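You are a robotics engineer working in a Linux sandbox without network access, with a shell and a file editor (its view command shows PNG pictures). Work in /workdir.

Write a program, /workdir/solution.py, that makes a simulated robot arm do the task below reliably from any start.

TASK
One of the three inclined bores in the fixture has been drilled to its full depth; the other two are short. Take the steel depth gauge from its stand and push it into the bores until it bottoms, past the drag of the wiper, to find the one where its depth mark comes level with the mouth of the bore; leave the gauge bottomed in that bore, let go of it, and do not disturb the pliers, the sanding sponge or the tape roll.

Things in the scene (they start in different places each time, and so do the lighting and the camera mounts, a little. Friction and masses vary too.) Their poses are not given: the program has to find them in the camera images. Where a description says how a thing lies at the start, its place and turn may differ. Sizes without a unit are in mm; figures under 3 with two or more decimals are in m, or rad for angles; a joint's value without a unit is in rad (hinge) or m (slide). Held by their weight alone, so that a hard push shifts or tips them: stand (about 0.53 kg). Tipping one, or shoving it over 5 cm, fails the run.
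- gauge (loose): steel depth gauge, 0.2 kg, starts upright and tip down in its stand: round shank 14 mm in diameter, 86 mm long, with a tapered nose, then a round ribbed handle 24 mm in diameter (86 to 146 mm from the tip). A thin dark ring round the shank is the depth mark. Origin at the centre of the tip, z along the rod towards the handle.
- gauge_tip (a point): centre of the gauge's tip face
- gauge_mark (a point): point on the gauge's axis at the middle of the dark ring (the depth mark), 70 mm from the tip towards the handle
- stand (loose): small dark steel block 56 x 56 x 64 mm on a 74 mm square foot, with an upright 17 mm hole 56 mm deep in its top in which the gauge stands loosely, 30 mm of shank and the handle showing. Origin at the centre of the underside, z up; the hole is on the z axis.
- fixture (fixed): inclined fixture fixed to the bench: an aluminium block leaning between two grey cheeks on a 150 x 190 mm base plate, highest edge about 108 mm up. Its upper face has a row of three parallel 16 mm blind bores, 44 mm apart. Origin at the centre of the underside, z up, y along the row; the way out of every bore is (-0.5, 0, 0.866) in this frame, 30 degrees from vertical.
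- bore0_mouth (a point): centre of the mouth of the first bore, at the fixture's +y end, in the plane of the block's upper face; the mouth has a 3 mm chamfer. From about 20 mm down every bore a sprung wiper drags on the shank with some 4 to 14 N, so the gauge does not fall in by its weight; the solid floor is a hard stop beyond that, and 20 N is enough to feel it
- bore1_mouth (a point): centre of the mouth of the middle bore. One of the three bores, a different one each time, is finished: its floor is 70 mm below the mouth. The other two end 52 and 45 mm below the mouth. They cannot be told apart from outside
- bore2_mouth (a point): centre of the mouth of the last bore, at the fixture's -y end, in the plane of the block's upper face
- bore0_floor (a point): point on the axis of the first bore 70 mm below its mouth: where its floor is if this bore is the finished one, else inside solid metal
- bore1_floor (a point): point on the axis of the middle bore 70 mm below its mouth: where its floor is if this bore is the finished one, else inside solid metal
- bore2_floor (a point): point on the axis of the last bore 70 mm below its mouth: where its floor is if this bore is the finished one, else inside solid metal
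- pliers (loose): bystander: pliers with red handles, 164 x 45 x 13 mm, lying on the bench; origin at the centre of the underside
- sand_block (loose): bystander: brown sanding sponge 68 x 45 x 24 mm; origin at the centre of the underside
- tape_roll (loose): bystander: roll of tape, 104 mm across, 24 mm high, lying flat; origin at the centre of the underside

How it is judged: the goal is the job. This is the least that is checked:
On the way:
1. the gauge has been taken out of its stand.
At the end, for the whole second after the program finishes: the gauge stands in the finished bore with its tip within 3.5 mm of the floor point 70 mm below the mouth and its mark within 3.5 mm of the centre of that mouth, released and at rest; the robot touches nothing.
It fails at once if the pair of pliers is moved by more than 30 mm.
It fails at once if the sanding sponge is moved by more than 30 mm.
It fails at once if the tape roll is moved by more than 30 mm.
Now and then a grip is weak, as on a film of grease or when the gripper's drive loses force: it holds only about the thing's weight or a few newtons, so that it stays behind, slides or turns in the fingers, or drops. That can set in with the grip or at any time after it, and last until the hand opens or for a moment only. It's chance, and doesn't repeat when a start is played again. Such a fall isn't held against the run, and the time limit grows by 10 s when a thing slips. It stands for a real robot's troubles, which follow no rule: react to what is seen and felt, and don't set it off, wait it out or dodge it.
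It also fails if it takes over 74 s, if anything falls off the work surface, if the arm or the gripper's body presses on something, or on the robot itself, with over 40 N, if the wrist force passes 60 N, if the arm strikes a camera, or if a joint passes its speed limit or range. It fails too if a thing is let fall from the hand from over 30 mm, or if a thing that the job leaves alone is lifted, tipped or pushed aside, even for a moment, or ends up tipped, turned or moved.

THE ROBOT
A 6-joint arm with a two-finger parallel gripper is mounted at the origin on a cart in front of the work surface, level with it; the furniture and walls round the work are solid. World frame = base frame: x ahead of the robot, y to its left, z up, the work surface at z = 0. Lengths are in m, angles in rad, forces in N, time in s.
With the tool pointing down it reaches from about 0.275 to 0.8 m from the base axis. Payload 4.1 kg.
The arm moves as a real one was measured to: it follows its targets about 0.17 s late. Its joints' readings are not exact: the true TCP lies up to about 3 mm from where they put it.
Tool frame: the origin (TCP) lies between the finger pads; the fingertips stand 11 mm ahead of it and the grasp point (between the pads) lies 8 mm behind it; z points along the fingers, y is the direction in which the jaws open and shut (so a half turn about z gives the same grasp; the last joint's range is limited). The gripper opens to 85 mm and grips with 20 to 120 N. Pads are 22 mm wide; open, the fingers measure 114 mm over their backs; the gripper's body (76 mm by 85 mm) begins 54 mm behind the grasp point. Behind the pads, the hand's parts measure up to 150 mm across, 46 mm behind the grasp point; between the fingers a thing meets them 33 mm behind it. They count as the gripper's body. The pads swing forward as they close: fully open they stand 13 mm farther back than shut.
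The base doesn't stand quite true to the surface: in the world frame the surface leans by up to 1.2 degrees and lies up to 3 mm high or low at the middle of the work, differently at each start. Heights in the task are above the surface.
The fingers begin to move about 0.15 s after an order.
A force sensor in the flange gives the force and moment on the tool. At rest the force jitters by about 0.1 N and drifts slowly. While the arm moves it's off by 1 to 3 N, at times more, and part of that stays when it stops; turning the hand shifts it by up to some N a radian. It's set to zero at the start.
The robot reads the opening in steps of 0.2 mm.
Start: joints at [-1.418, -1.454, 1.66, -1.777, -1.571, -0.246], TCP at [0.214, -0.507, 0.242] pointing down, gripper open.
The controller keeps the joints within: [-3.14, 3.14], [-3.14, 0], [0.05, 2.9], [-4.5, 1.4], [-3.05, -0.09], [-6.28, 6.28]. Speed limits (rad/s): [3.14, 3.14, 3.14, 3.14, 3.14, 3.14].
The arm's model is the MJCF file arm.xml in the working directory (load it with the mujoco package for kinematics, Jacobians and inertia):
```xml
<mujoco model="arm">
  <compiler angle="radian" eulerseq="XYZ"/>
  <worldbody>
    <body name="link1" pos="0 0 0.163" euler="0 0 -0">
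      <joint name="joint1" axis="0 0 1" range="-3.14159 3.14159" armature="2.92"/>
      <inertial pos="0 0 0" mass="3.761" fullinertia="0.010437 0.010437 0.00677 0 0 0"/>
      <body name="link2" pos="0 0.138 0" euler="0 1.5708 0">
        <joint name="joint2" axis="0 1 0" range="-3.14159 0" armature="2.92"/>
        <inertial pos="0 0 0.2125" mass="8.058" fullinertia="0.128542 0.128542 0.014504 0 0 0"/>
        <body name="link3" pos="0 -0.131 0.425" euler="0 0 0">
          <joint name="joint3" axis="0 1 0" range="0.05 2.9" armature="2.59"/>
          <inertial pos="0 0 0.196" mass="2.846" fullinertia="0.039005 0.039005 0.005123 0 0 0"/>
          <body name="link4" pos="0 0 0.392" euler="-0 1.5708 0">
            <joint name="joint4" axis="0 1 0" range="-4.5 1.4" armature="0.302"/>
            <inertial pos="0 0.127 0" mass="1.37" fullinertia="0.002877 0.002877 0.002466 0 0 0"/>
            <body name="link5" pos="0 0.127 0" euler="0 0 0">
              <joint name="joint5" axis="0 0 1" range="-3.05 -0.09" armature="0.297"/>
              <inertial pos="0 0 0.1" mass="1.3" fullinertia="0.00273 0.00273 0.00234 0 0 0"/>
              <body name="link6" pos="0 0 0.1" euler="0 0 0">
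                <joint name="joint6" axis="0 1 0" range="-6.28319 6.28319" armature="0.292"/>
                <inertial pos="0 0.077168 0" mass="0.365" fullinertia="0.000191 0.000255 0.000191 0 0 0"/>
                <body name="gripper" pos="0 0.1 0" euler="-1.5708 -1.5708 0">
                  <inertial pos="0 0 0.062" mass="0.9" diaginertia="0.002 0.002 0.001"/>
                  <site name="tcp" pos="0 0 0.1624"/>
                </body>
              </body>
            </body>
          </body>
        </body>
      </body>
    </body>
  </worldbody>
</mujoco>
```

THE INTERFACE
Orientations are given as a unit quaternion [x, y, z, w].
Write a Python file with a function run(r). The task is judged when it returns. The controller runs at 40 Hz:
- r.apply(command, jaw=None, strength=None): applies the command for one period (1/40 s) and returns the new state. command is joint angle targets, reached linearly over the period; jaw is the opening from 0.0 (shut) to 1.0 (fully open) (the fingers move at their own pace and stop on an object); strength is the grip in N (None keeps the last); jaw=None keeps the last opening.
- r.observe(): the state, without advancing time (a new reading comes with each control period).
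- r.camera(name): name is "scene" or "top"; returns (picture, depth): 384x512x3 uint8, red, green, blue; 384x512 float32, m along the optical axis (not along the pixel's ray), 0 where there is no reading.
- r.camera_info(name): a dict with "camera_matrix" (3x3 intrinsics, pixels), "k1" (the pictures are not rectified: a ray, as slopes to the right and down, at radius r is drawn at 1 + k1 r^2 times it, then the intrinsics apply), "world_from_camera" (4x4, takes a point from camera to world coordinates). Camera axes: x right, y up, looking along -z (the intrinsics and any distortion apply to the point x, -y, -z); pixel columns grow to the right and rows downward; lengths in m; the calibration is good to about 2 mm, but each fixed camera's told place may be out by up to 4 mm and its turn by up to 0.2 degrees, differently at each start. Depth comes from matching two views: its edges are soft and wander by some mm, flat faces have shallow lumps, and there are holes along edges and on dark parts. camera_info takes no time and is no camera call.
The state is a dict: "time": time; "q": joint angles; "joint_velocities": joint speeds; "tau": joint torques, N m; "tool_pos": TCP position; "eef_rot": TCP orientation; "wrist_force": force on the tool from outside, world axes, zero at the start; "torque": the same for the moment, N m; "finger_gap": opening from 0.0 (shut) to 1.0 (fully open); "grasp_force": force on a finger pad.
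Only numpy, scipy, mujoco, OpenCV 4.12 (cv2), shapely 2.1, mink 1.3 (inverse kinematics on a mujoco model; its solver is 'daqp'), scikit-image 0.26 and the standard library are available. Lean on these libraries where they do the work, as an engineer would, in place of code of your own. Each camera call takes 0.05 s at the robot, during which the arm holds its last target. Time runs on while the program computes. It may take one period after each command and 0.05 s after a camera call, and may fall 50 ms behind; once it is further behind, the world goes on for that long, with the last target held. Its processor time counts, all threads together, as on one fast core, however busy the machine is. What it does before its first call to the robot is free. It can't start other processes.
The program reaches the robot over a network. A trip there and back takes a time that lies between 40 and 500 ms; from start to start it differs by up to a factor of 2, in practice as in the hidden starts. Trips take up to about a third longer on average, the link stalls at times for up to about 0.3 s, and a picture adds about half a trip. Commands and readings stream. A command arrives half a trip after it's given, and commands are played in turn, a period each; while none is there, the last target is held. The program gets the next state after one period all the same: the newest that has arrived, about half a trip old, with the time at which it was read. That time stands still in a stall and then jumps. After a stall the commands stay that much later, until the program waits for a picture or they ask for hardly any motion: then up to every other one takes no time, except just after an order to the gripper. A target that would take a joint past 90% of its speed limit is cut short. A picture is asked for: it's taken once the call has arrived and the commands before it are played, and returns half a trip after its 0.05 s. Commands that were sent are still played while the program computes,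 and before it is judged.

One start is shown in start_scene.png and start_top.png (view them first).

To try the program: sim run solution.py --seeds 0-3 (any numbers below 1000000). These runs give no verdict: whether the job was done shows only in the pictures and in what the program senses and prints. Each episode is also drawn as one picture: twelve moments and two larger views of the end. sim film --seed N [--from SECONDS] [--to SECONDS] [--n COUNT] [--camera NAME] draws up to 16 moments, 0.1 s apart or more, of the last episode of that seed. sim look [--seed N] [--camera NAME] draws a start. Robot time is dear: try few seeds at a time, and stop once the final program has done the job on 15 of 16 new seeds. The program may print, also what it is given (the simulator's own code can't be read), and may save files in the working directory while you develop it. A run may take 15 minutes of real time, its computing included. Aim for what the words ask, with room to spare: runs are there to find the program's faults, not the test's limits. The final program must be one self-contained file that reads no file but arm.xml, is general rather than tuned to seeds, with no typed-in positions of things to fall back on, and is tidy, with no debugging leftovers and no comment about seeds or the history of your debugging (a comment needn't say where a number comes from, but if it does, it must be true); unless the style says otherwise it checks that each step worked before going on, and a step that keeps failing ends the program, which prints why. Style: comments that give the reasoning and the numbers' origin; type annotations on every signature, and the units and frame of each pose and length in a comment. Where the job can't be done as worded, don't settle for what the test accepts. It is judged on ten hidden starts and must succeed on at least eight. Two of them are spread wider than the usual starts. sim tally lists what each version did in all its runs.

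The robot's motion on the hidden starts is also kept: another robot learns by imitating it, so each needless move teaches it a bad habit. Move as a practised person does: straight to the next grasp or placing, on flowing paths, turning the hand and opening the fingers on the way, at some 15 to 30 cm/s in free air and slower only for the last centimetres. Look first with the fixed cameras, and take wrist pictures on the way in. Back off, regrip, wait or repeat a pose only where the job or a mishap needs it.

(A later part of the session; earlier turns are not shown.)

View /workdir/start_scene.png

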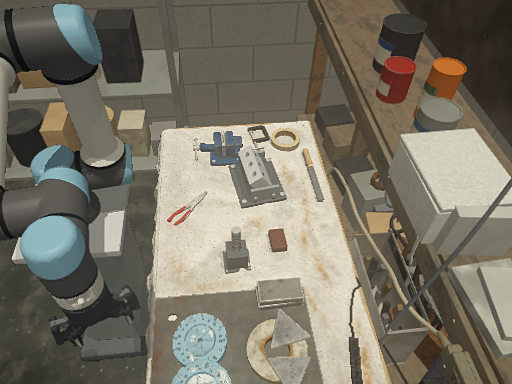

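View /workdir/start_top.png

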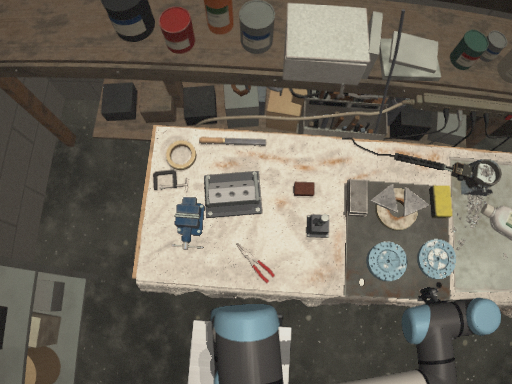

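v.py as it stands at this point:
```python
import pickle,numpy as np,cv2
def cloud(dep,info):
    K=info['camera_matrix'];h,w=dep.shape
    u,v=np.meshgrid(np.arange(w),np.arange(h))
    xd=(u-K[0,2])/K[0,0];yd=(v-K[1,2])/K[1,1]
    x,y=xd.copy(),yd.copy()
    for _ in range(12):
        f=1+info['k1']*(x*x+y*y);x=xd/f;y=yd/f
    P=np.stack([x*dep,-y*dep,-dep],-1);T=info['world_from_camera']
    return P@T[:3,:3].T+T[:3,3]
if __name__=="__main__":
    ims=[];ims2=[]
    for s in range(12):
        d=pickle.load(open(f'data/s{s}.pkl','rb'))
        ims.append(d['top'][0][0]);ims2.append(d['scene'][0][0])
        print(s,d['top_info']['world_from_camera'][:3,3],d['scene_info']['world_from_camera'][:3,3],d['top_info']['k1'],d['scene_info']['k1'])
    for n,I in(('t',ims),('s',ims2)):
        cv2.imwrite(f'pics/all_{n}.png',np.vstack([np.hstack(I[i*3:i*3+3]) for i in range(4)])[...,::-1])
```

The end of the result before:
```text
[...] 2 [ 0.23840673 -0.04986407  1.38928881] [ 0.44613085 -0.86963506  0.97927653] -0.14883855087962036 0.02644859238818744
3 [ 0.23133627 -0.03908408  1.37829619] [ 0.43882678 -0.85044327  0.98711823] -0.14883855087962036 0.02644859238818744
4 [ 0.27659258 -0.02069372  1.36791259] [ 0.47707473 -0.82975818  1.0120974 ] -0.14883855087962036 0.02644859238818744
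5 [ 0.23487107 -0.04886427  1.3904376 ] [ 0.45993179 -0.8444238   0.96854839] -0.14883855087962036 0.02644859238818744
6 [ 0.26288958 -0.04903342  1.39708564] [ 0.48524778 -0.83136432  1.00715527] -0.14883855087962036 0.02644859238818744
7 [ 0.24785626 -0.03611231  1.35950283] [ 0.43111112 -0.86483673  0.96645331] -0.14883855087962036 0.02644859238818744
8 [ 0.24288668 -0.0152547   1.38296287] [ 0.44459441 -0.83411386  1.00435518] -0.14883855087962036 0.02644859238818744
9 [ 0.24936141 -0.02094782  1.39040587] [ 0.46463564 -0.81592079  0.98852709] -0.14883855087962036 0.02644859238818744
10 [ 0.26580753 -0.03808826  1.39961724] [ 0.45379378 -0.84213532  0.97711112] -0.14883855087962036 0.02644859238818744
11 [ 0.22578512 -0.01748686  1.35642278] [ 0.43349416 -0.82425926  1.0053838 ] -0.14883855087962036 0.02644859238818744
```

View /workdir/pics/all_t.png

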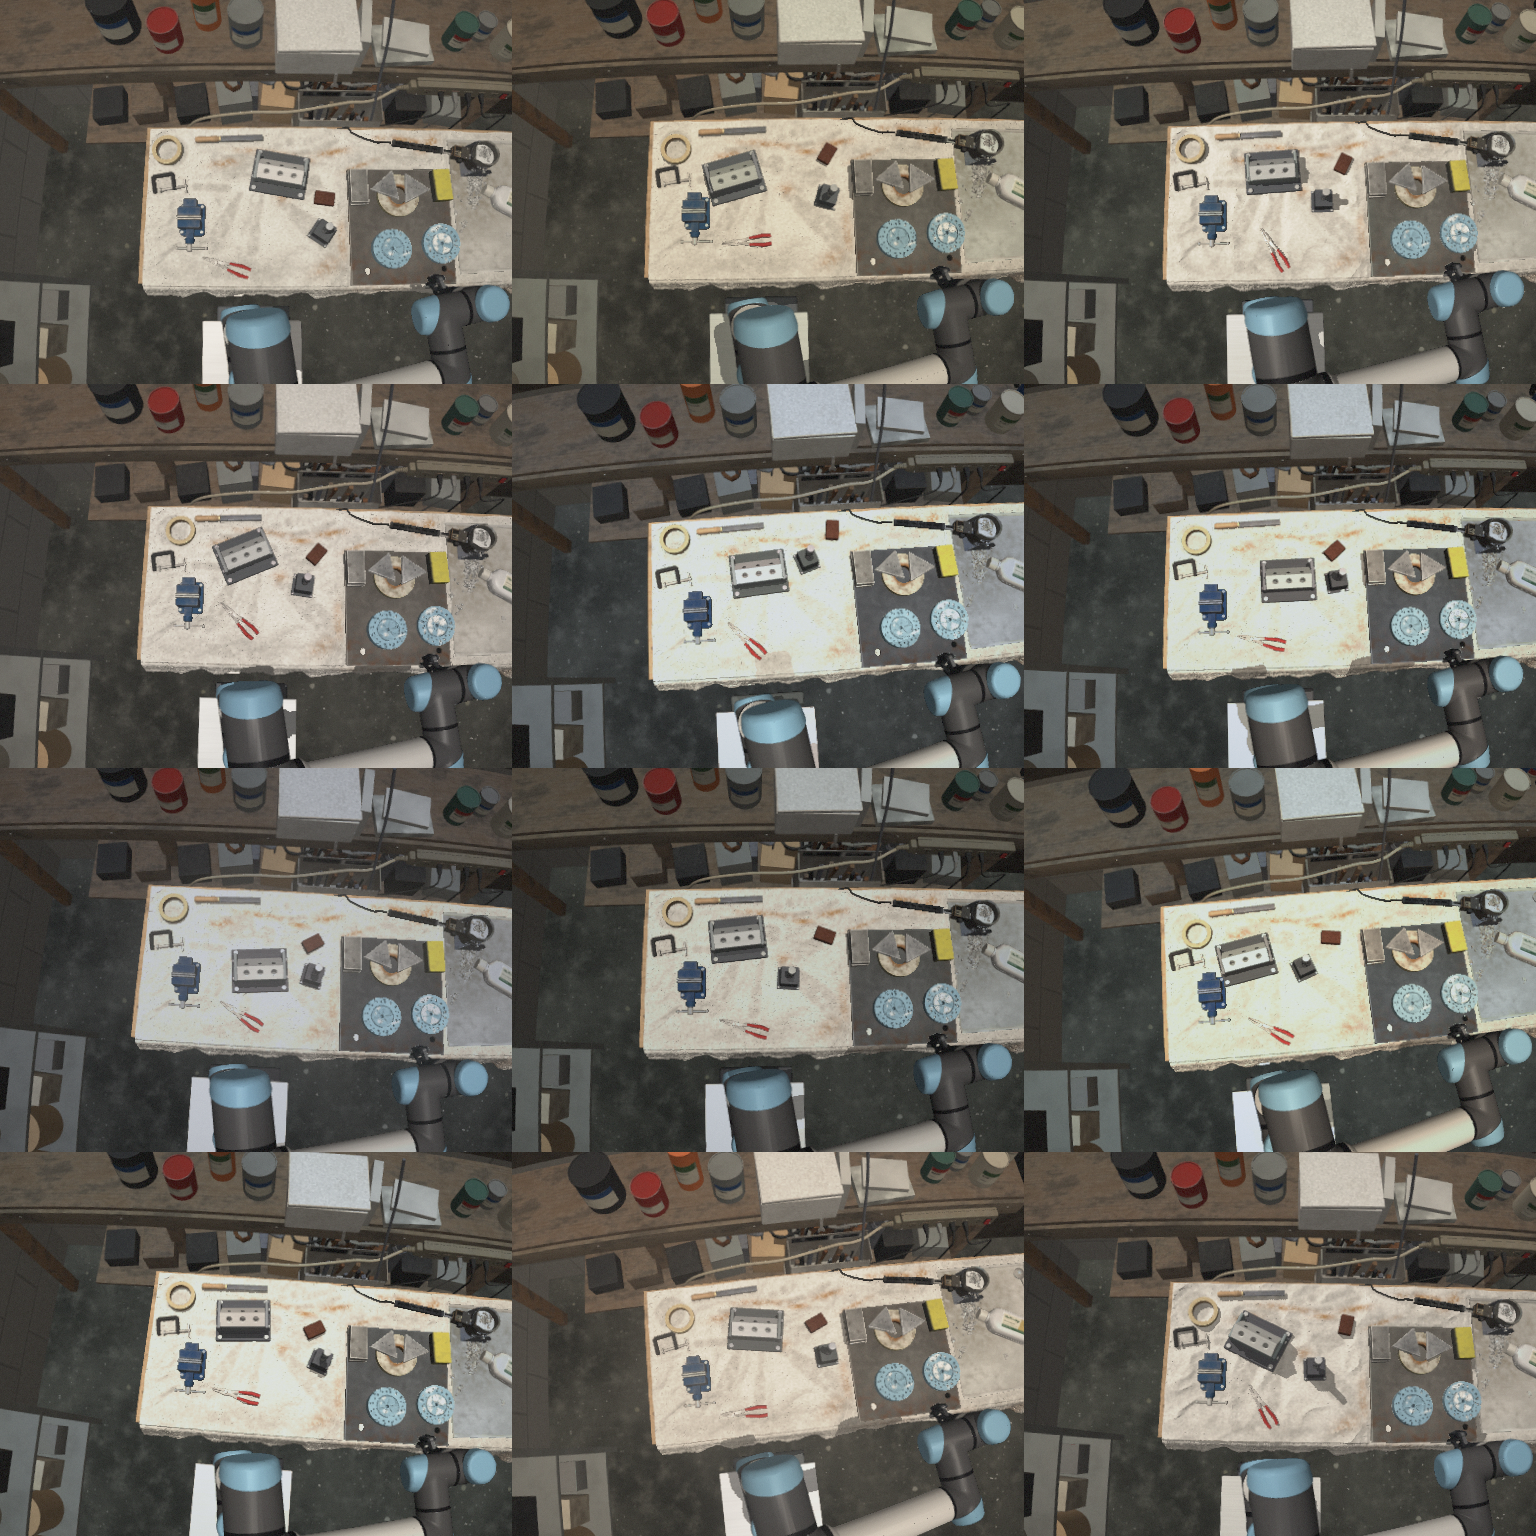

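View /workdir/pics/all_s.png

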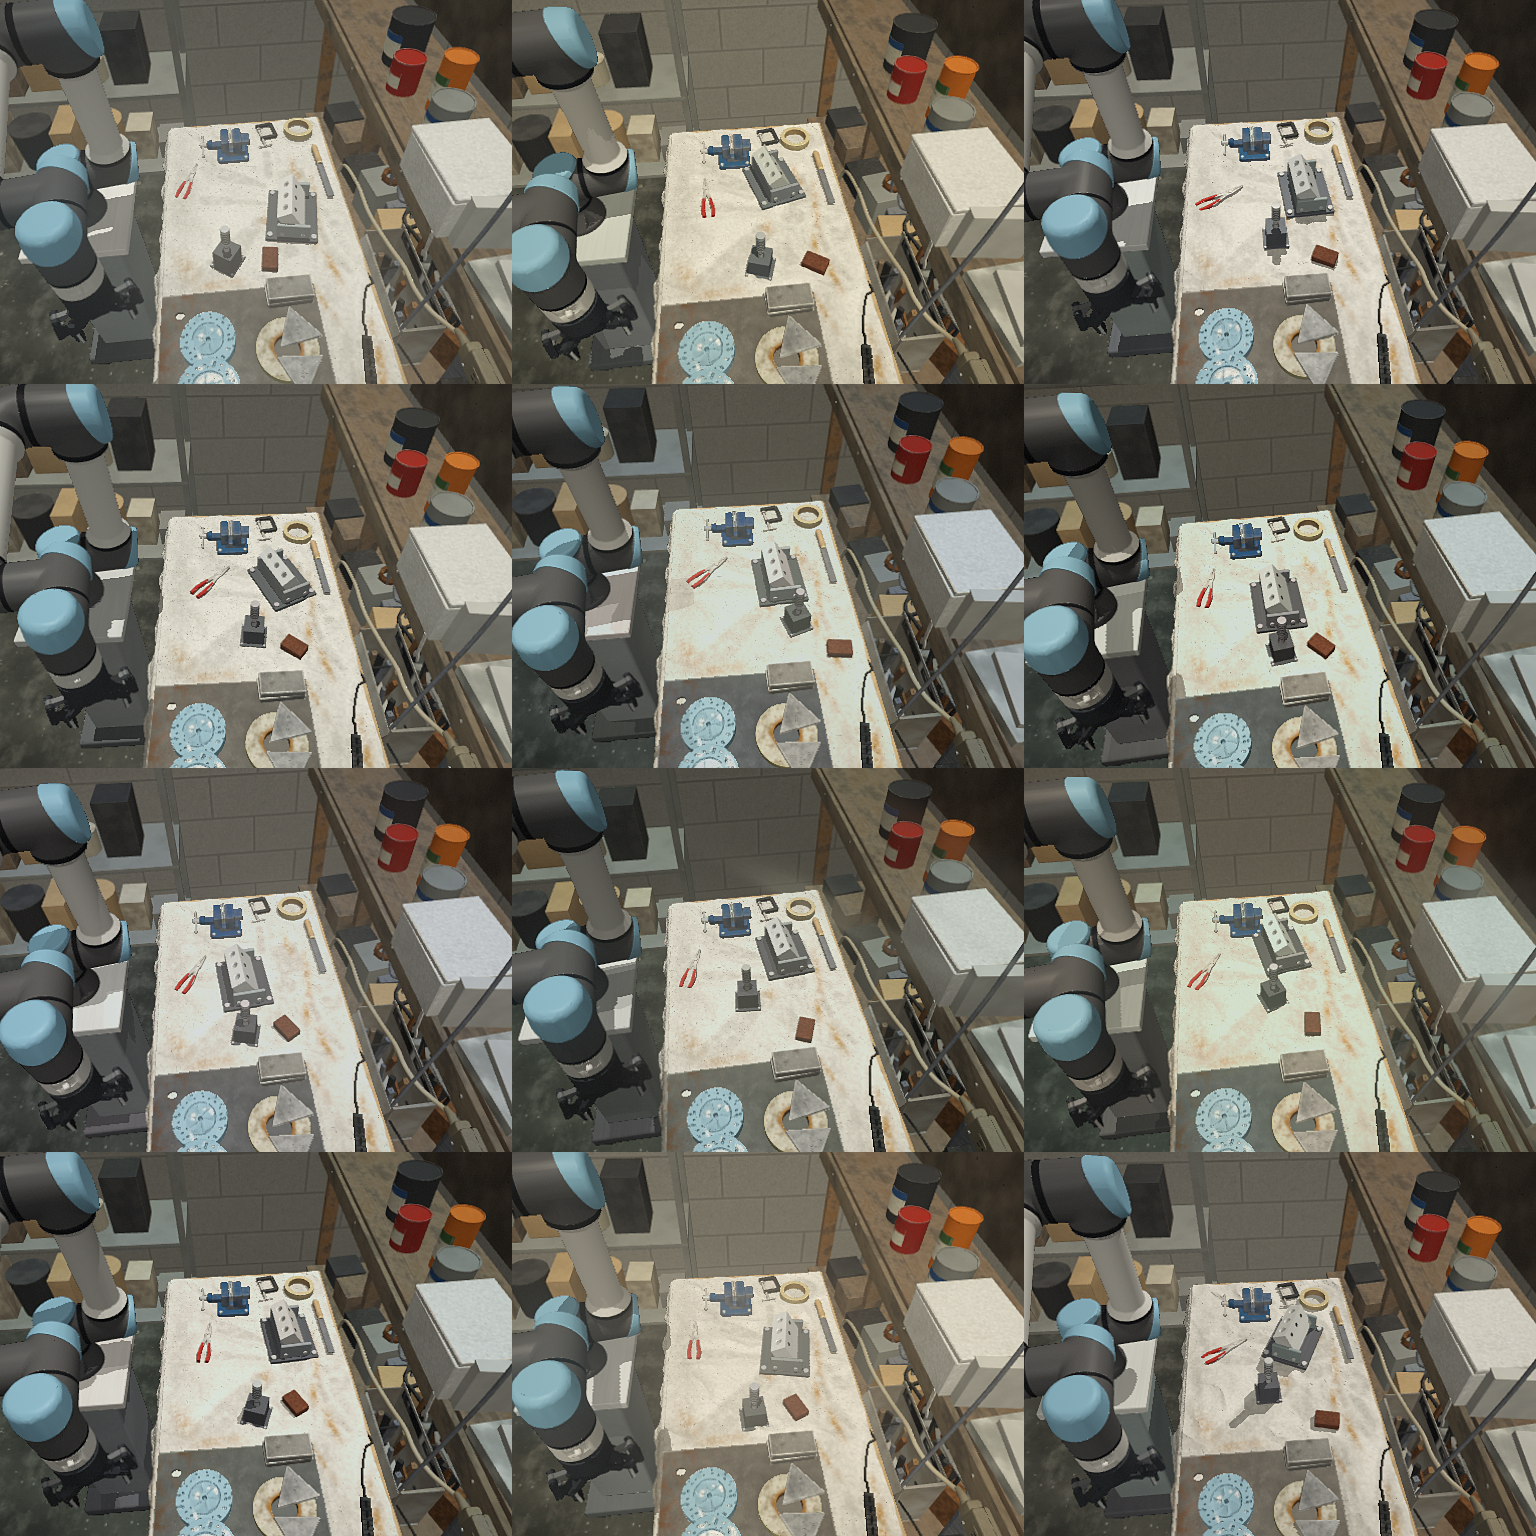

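```bash
cd /workdir; cat > v2.py <<'E'
from v import *
rows=[]
for s,c in [(0,((240,135),(200,160))),(5,((225,150),(210,165))),(11,((195,145),(200,140)))]:
    d=pickle.load(open(f'data/s{s}.pkl','rb'))
    row=[]
    for n,(x,y) in zip(('top','scene'),c):
        im,dep=d[n][0]
        P=cloud(dep,d[n+'_info'])
        z=np.clip((P[...,2]+.02)/.18,0,1); zc=cv2.applyColorMap((z*255).astype(np.uint8),cv2.COLORMAP_TURBO); zc[dep==0]=0
        for I in (im[...,::-1],zc):
            row.append(cv2.resize(I[y:y+120,x:x+120],None,fx=4,fy=4,interpolation=cv2.INTER_NEAREST))
        a=np.array([k[1][y:y+120,x:x+120] for k in d[n]]); ok=(a>0).all(0)
        print(n,'temporal std',np.median(a.std(0)[ok]), np.array([k[0] for k in d[n]]).std(0).mean())
    rows.append(np.hstack(row))
cv2.imwrite('pics/z.png',np.vstack(rows))
E
python v2.py
```

View /workdir/pics/z.png

```text
top temporal std 0.002331471 1.2460531050892314
scene temporal std 0.002021417 0.5879898622975086
top temporal std 0.002356462 1.2970963737428498
scene temporal std 0.0020319142 0.7057822253330682
top temporal std 0.0023056753 1.2961296268258613
scene temporal std 0.002187168 0.6503026080348469
```

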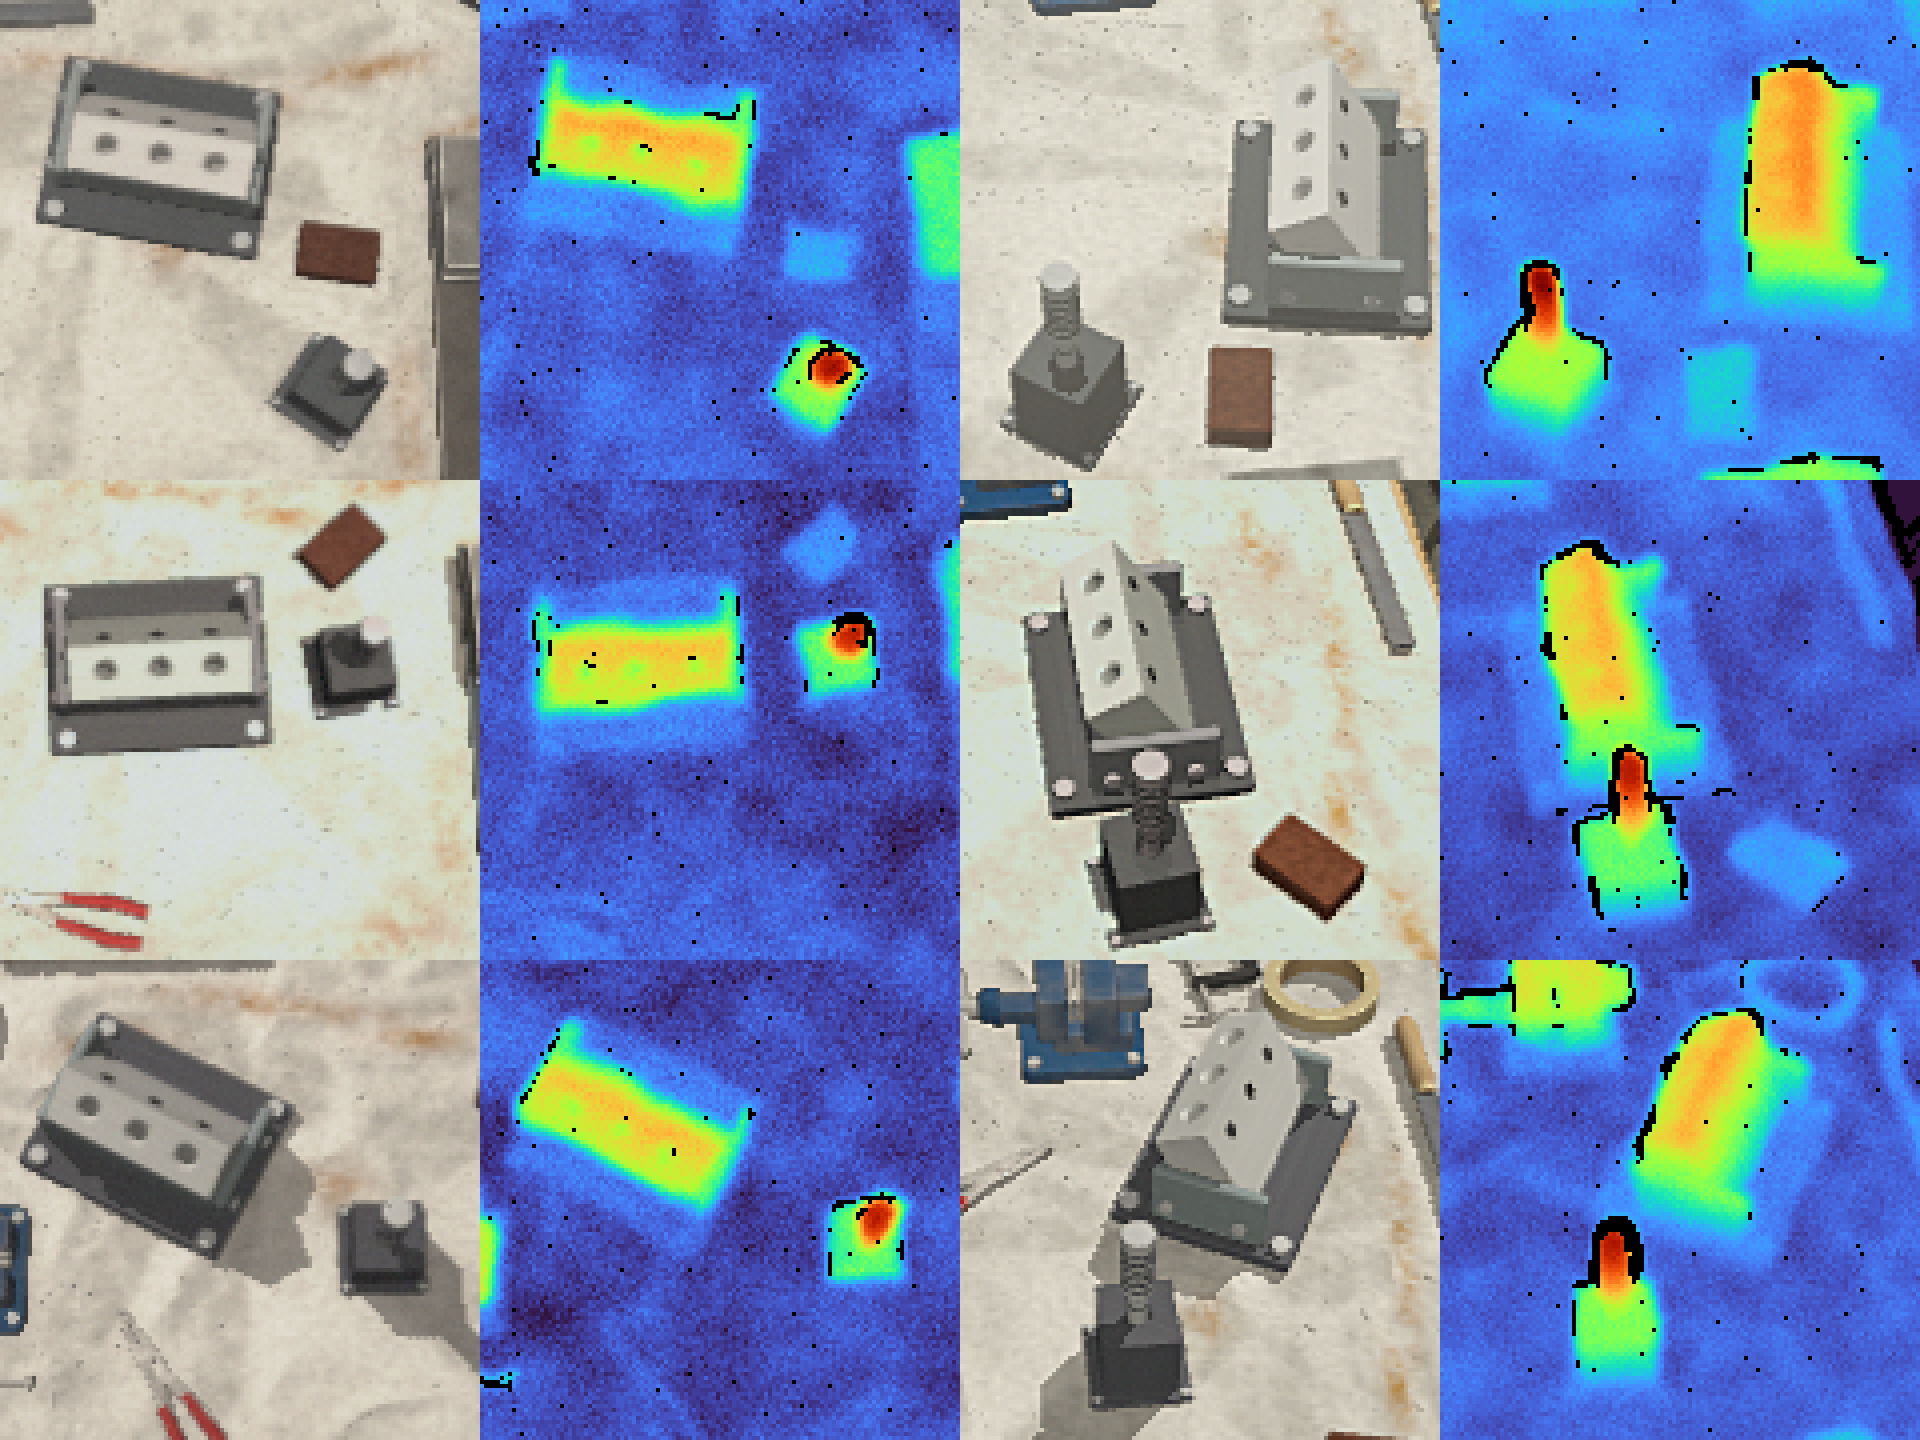

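```bash
cd /workdir; cat > v3.py <<'E'
from v import *
rows=[]
for s in range(12):
    d=pickle.load(open(f'data/s{s}.pkl','rb'))
    out=[]
    for n in ('top','scene'):
        dep=np.median([k[1] for k in d[n]],0)
        P=cloud(dep,d[n+'_info']).reshape(-1,3)
        m=(P[:,0]>.3)&(P[:,0]<.75)&(P[:,1]>-.25)&(P[:,1]<.35)&(abs(P[:,2])<.03)
        Q=P[m];A=np.c_[Q[:,0]-.55,Q[:,1],np.ones(len(Q))];k=np.ones(len(Q),bool)
        for _ in range(10):
            c=np.linalg.lstsq(A[k],Q[k,2],rcond=None)[0];e=Q[:,2]-A@c;k=abs(e)<2.2*e[k].std()+.0005
        h=P[:,2]-np.c_[P[:,0]-.55,P[:,1],np.ones(len(P))]@c
        m=(P[:,0]>.3)&(P[:,0]<.75)&(P[:,1]>-.3)&(P[:,1]<.35)&(h>.135)&(h<.2)
        out.append(f"{n} {np.degrees(c[:2]).round(2)} z {c[2]*1e3:5.1f} sd {e[k].std()*1e3:.1f} g {(P[m].mean(0)*1e3).round(0)} {m.sum()} {h[m].max()*1e3:.0f}")
    print(s,*out)
d=pickle.load(open(f'data/s2.pkl','rb'))
a=cv2.resize(np.mean([k[0] for k in d['top']],0).astype(np.uint8)[140:220,210:330],None,fx=8,fy=8,interpolation=cv2.INTER_CUBIC)
b=cv2.resize(np.mean([k[0] for k in d['scene']],0).astype(np.uint8)[145:265,225:325],None,fx=8,fy=8,interpolation=cv2.INTER_CUBIC)
cv2.imwrite('pics/z.png',np.hstack([np.pad(a,((0,320),(0,0),(0,0))),b])[...,::-1])
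E
python v3.py
```

View /workdir/pics/z.png

```text
0 top [-0.7   0.88] z   1.1 sd 3.8 g [ 438. -232.  143.] 38 154 scene [-0.88  0.88] z  10.3 sd 3.3 g [ 437. -239.  152.] 40 151
1 top [-1.55  0.29] z  -2.6 sd 3.7 g [ 527. -233.  142.] 22 155 scene [-1.44  0.4 ] z   3.6 sd 3.4 g [ 532. -240.  147.] 57 154
2 top [-0.3  1.2] z   2.3 sd 3.9 g [ 521. -175.  140.] 22 148 scene [-0.41  1.09] z  -0.3 sd 3.3 g [ 519. -169.  142.] 44 153
3 top [0.5  0.41] z   0.7 sd 3.7 g [ 526. -188.  142.] 24 150 scene [0.68 0.48] z   0.9 sd 3.4 g [ 527. -189.  143.] 41 152
4 top [-1.29  0.03] z   0.5 sd 3.6 g [ 626. -176.  143.] 22 152 scene [-1.27  0.02] z   5.5 sd 3.3 g [ 628. -177.  148.] 45 152
5 top [-0.91  1.25] z  -2.4 sd 3.7 g [ 543. -226.  138.] 32 153 scene [-0.66  1.14] z  -0.0 sd 3.7 g [ 547. -229.  141.] 52 153
6 top [-1.46  0.22] z  11.4 sd 3.7 g [ 513. -227.  155.] 23 150 scene [-1.36  0.41] z  -0.4 sd 3.2 g [ 513. -229.  145.] 48 154
7 top [0.25 1.15] z   6.1 sd 3.9 g [ 488. -119.  146.] 30 149 scene [-0.04  1.23] z  -1.0 sd 3.5 g [ 487. -119.  140.] 48 151
8 top [-1.16  0.19] z  10.8 sd 3.7 g [ 534. -117.  154.] 25 150 scene [-1.04  0.16] z   2.7 sd 3.3 g [ 543. -116.  146.] 53 152
9 top [-1.31 -0.2 ] z  -2.0 sd 3.8 g [ 530. -230.  143.] 25 151 scene [-1.37  0.03] z   5.2 sd 3.2 g [ 519. -234.  151.] 54 151
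10 top [-1.25  0.96] z  -4.8 sd 3.9 g [ 505. -246.  136.] 28 152 scene [-1.32  0.68] z   6.1 sd 3.2 g [ 505. -249.  149.] 43 153
11 top [-0.29 -0.18] z  -5.3 sd 3.8 g [ 495. -138.  139.] 35 152 scene [-0.37 -0.21] z   0.5 sd 3.2 g [ 493. -144.  143.] 29 147
```

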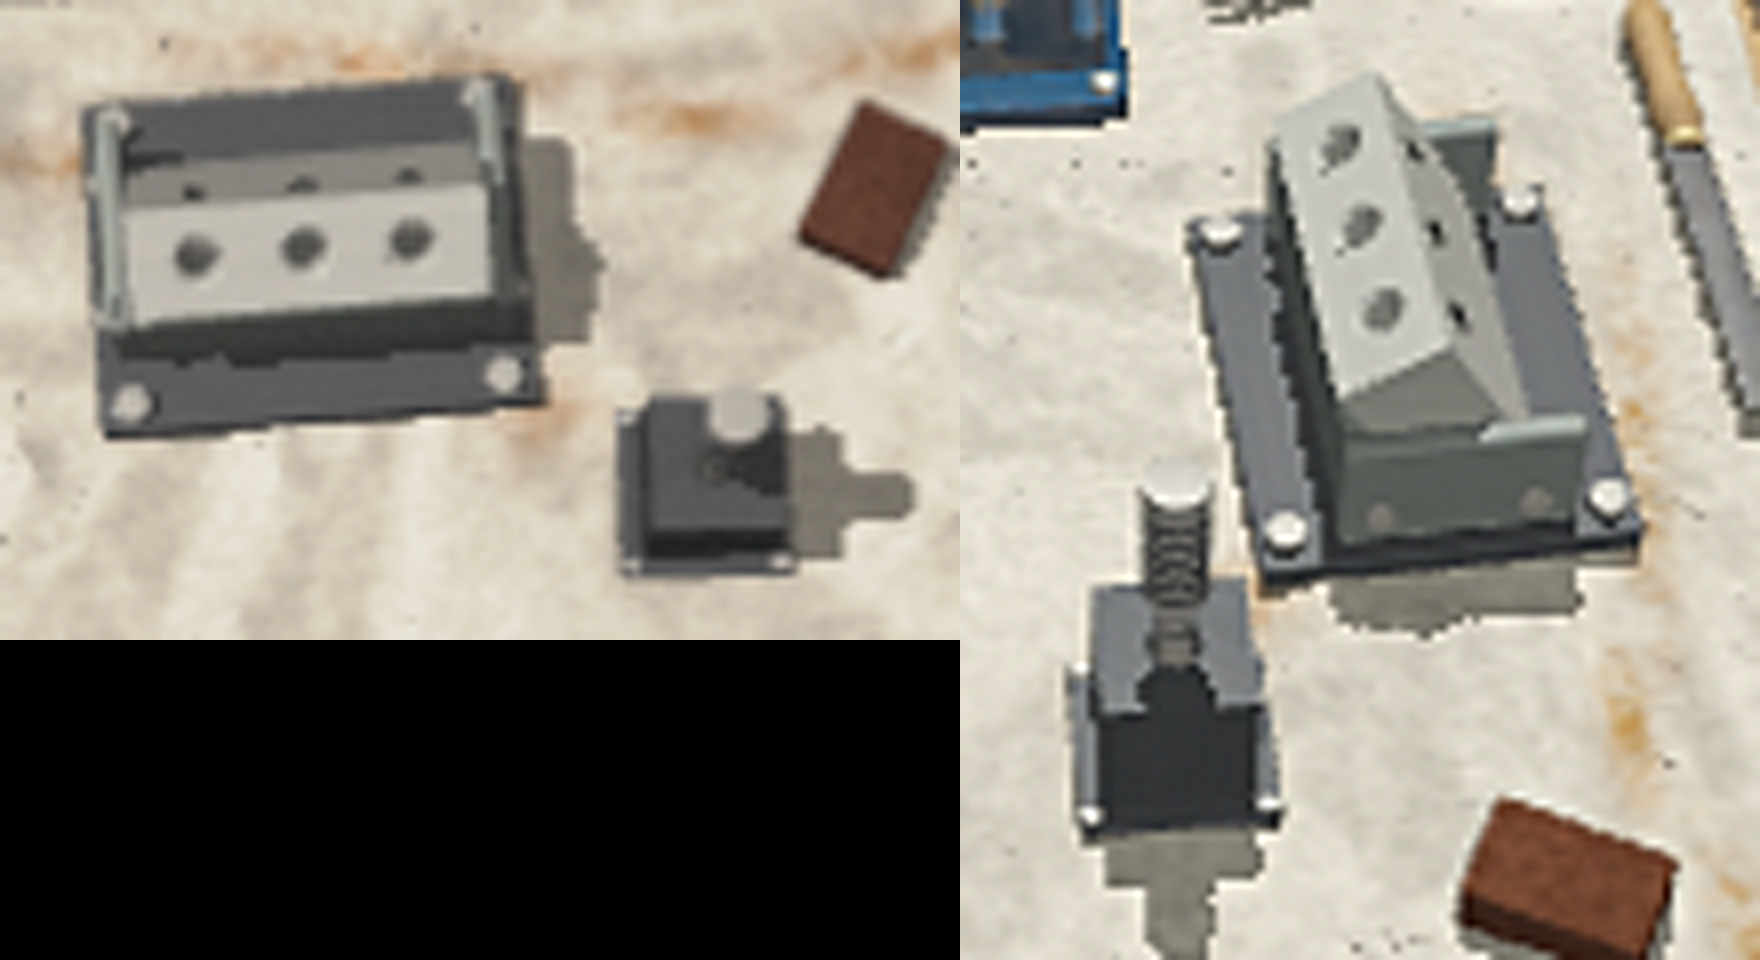

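```bash
cd /workdir; cat > p1.py <<'E'
from v import *
from scipy import ndimage as ni, optimize as op
from scipy.spatial.transform import Rotation as Ro
def proj(P,info):
    T=info['world_from_camera'];K=info['camera_matrix']
    c=(P-T[:3,3])@T[:3,:3];x=c[...,0]/-c[...,2];y=c[...,1]/c[...,2];f=1+info['k1']*(x*x+y*y)
    return np.stack([K[0,0]*x*f+K[0,2],K[1,1]*y*f+K[1,2]],-1)
def plane(P):
    r=np.hypot(P[:,0],P[:,1])
    m=(P[:,0]>.3)&(r<.8)&(abs(P[:,2])<.03)
    Q=P[m];A=np.c_[Q[:,0]-.55,Q[:,1],np.ones(len(Q))];k=np.ones(len(Q),bool)
    for _ in range(10):
        c=np.linalg.lstsq(A[k],Q[k,2],rcond=None)[0];e=Q[:,2]-A@c;k=abs(e)<2.2*e[k].std()+.0005
    return c
def samp(im,uv):
    return ni.map_coordinates(im,[uv[...,1],uv[...,0]],order=1)
if __name__=="__main__":
  tiles=[];R={'top':[],'scene':[]}
  for s in range(12):
    d=pickle.load(open(f'data/s{s}.pkl','rb'));t=[]
    for n in ('top','scene'):
        P=cloud(np.median([k[1] for k in d[n]],0),d[n+'_info']);c=plane(P.reshape(-1,3))
        h=P[...,2]-(c[0]*(P[...,0]-.55)+c[1]*P[...,1]+c[2])
        print(s,n,np.degrees(c[:2]).round(2),round(c[2]*1e3,1))
        t.append(cv2.applyColorMap((np.clip((h+.015)/.03,0,1)*255).astype(np.uint8),cv2.COLORMAP_TURBO))
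    if s<4:tiles.append(np.hstack(t))
  cv2.imwrite('pics/z.png',np.vstack(tiles))
E
python p1.py
```

View /workdir/pics/z.png

```text
0 top [-0.49  0.31] 2.6
0 scene [-0.59  0.3 ] 11.4
1 top [-1.44 -0.23] -1.6
1 scene [-1.33 -0.36] 4.3
2 top [-0.15  0.64] 3.6
2 scene [-0.18  0.46] 0.8
3 top [ 0.65 -0.08] 1.9
3 scene [ 0.83 -0.27] 1.7
4 top [-1.05 -0.49] 1.8
4 scene [-1.01 -0.72] 6.6
5 top [-0.64  0.7 ] -0.8
5 scene [-0.45  0.48] 0.8
6 top [-1.35 -0.19] 12.4
6 scene [-1.21 -0.28] 0.8
7 top [0.36 0.71] 7.1
7 scene [0.1  0.46] -0.1
8 top [-0.92 -0.31] 12.2
8 scene [-0.83 -0.61] 3.5
9 top [-1.23 -0.7 ] -1.0
9 scene [-1.16 -0.67] 6.1
10 top [-1.22  0.36] -3.4
10 scene [-1.16 -0.  ] 7.1
11 top [-0.19 -0.66] -4.1
11 scene [-0.17 -0.87] 1.1
```

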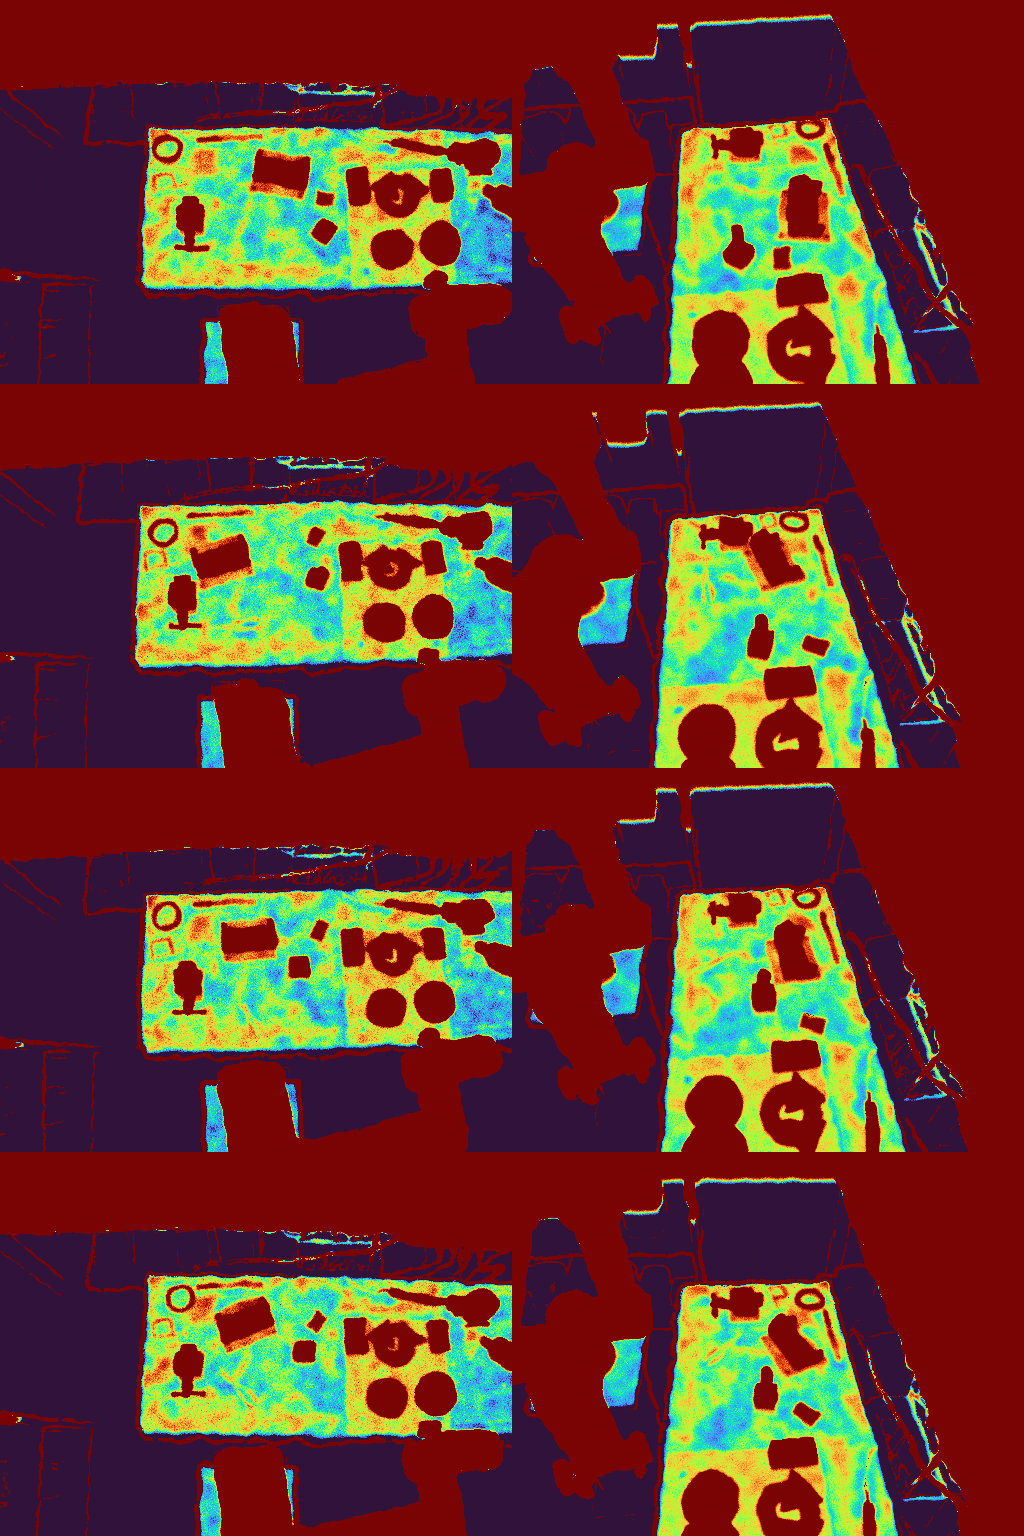

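```bash
cd /workdir; cat > p2.py <<'E'
from p1 import *
def Rf(c,yaw):
    n=np.array([-c[0],-c[1],1]);n/=np.linalg.norm(n)
    return Ro.align_vectors([n],[[0,0,1]])[0].as_matrix()@Ro.from_euler('z',yaw).as_matrix()
U=np.array([.866,0,.5]);A=np.array([-.5,0,.866]);Y=np.array([0,1.,0])
def ray(uv,info):
    K=info['camera_matrix'];d=(np.array(uv)-K[:2,2])/K[0,0];x=d.copy()
    for _ in range(12):x=d/(1+info['k1']*(x@x))
    v=info['world_from_camera'][:3,:3]@[x[0],-x[1],-1];return v/np.linalg.norm(v)
def tri(uvs,infos):
    M=np.zeros((3,3));b=np.zeros(3);L=[]
    for uv,i in zip(uvs,infos):
        v=ray(uv,i);Q=np.eye(3)-np.outer(v,v);o=i['world_from_camera'][:3,3];M+=Q;b+=Q@o;L.append((Q,o))
    p=np.linalg.solve(M,b);return p,L[0][0]@(L[0][1]-p)*2
if __name__=="__main__":
  T=[];TT=[]
  for s in range(12):
    d=pickle.load(open(f'data/s{s}.pkl','rb'));uvs=[];guv=[];infos=[];yaws=[];row=[];cs=[];G=[]
    for n in ('top','scene'):
        info=d[n+'_info'];im,dep=d[n][0];g=im.astype(float).mean(2)
        P=cloud(dep,info)[dep>0];c=plane(P);cs.append(c);h=P[:,2]-(c[0]*(P[:,0]-.55)+c[1]*P[:,1]+c[2])
        if n=='top':
            m=(P[:,0]>.4)&(P[:,0]<.75)&(P[:,1]>-.3)&(P[:,1]<.3)
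            gp=P[m&(h>.135)&(h<.2)].mean(0)
            Q=P[m&(h>.075)&(h<.12)&(np.hypot(*(P-gp)[:,:2].T)>.05)]
            cen=Q[np.argmax([(np.hypot(*(Q-q)[:,:2].T)<.05).sum() for q in Q])]
            for _ in range(5): W=Q[np.hypot(*(Q-cen)[:,:2].T)<.078];cen=W.mean(0)
            e=np.linalg.svd((W-cen)[:,:2],full_matrices=False)[2][0];e*=np.sign(e[1]);yaw0=np.arctan2(-e[0],e[1])
        u,v=np.meshgrid(np.arange(-.016,.0161,.002),np.arange(-.06,.0601,.002));u=u.ravel();v=v.ravel()
        rr=np.min([np.hypot(u,v-k) for k in(-.044,0,.044)],0);t=np.clip((rr-.0065)/.004,0,1);t-=t.mean();t/=np.linalg.norm(t)
        L=u[:,None]*U+v[:,None]*Y
        def pos(x,z): return np.array([x[0],x[1],c[0]*(x[0]-.55)+c[1]*x[1]+z])
        def f(x):
            a=samp(g,proj(L@Rf(c,x[2]/.05).T+pos(x,.096),info));a-=a.mean();return -a@t/np.linalg.norm(a)
        x=min([np.array([cen[0]+i,cen[1]+j,yaw0*.05]) for i in np.arange(-.02,.021,.003) for j in np.arange(-.02,.021,.003)],key=f)
        o=op.minimize(f,x,method='Nelder-Mead',options=dict(initial_simplex=x+np.vstack([np.zeros(3),np.eye(3)*.002]),xatol=1e-5));x=o.x
        uvs.append(proj(pos(x,.096),info));infos.append(info);yaws.append((np.degrees(x[2]/.05).round(1),o.fun.round(2)))
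        u,v=np.meshgrid(np.arange(-.04,.04,.00025),np.arange(-.09,.09,.00025))
        row.append(samp(g,proj((u[...,None]*U+v[...,None]*Y)@Rf(c,x[2]/.05).T+pos(x,.096),info)))
        a=np.linspace(0,2*np.pi,32,endpoint=False);C=np.c_[np.cos(a),np.sin(a),0*a]
        def fg(x):
            p=pos(x,.154);return -np.sqrt(np.abs(samp(g,proj(p+C*.0105,info))-samp(g,proj(p+C*.0135,info)))+2).mean()
        x=min([gp[:2]+[i,j] for i in np.arange(-.012,.013,.001) for j in np.arange(-.012,.013,.001)],key=fg)
        x=op.minimize(fg,x,method='Nelder-Mead',options=dict(initial_simplex=x+np.vstack([np.zeros(2),np.eye(2)*.001]),xatol=1e-5)).x
        guv.append(proj(pos(x,.154),info))
        u,v=np.meshgrid(np.arange(-.03,.03,.0004),np.arange(-.03,.03,.0004))
        I=samp(g,proj(np.stack([u,v,0*u],-1)+pos(x,.154),info)).astype(np.uint8);I=cv2.cvtColor(I,cv2.COLOR_GRAY2BGR);cv2.circle(I,(75,75),30,(0,0,255));G.append(I)
    c=np.mean(cs,0);p,e=tri(uvs,infos);q,e2=tri(guv,infos)
    hh=lambda p:p[2]-c[0]*(p[0]-.55)-c[1]*p[1]
    print(s,yaws,(p*1e3).round(),'h %.1f %.1f diff %.1f'%(hh(p)*1e3,hh(q)*1e3,(hh(q)-hh(p))*1e3),(e*1e3).round(1),(e2*1e3).round(1))
    T.append(np.hstack(row));TT.append(np.vstack(G))
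  I=cv2.cvtColor(np.mean(T,0).astype(np.uint8),cv2.COLOR_GRAY2BGR)
  for k in range(0,640,40):cv2.line(I,(k,355),(k,365),(0,0,255))
  for k in range(0,720,40):cv2.line(I,(155,k),(165,k),(0,0,255))
  B=np.hstack(TT);cv2.imwrite('pics/z.png',np.vstack([np.pad(I,((0,0),(0,B.shape[1]-640),(0,0))),B]))
E
python p2.py
```

View /workdir/pics/z.png

```text
0 [(np.float64(-10.2), np.float64(-0.96)), (np.float64(-10.2), np.float64(-0.95))] [617. -91. 103.] h 104.3 159.4 diff 55.1 [2.8 0.3 0.8] [4.8 0.9 0.6]
1 [(np.float64(15.3), np.float64(-0.97)), (np.float64(15.7), np.float64(-0.92))] [582.  75.  90.] h 90.7 145.7 diff 55.0 [-4.3 -0.6 -1. ] [-2.2 -0.4 -0.4]
2 [(np.float64(-54.4), np.float64(-0.25)), (np.float64(-102.6), np.float64(-0.26))] [480. 200. 104.] h 101.8 135.5 diff 33.7 [-35.2  -3.9  -6.9] [9.7 1.5 2.1]
3 [(np.float64(23.6), np.float64(-0.96)), (np.float64(23.5), np.float64(-0.97))] [609.   8.  95.] h 93.8 150.7 diff 57.0 [0.6 0.1 0.2] [0.1 0.  0. ]
4 [(np.float64(3.7), np.float64(-0.97)), (np.float64(4.1), np.float64(-0.95))] [576.  -7.  98.] h 98.4 154.8 diff 56.4 [-1.  -0.1 -0.2] [-1.6 -0.2 -0.4]
5 [(np.float64(80.6), np.float64(-0.21)), (np.float64(97.0), np.float64(-0.32))] [493. 217.  95.] h 92.3 149.2 diff 56.9 [-12.5  -1.8  -2.8] [-1.8 -0.3 -0.4]
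6 [(np.float64(4.9), np.float64(-0.96)), (np.float64(5.1), np.float64(-0.92))] [499. -49. 102.] h 100.7 157.1 diff 56.4 [-1.1 -0.2 -0.2] [-0.8 -0.2 -0.1]
7 [(np.float64(-34.6), np.float64(-0.24)), (np.float64(-49.1), np.float64(-0.32))] [462. 189. 100.] h 98.5 155.1 diff 56.6 [8.6 1.2 1.7] [4.2 0.6 0.8]
8 [(np.float64(9.9), np.float64(-0.97)), (np.float64(10.0), np.float64(-0.96))] [568.  75.  93.] h 94.2 150.7 diff 56.5 [-3.9 -0.5 -1. ] [-3.6 -0.5 -0.8]
9 [(np.float64(-54.6), np.float64(-0.26)), (np.float64(-76.2), np.float64(-0.22))] [495. 182. 114.] h 115.4 142.1 diff 26.7 [-5.8 -0.9 -1.2] [9.8 1.8 1.9]
10 [(np.float64(-52.9), np.float64(-0.29)), (np.float64(-62.2), np.float64(-0.32))] [463. 199.  91.] h 88.2 140.7 diff 52.5 [-0.7 -0.1 -0.1] [3.5 0.5 0.6]
11 [(np.float64(-25.9), np.float64(-0.97)), (np.float64(-25.4), np.float64(-0.78))] [574.  64.  93.] h 94.1 148.3 diff 54.2 [-2.7 -0.4 -0.8] [-0.1 -0.  -0. ]
```

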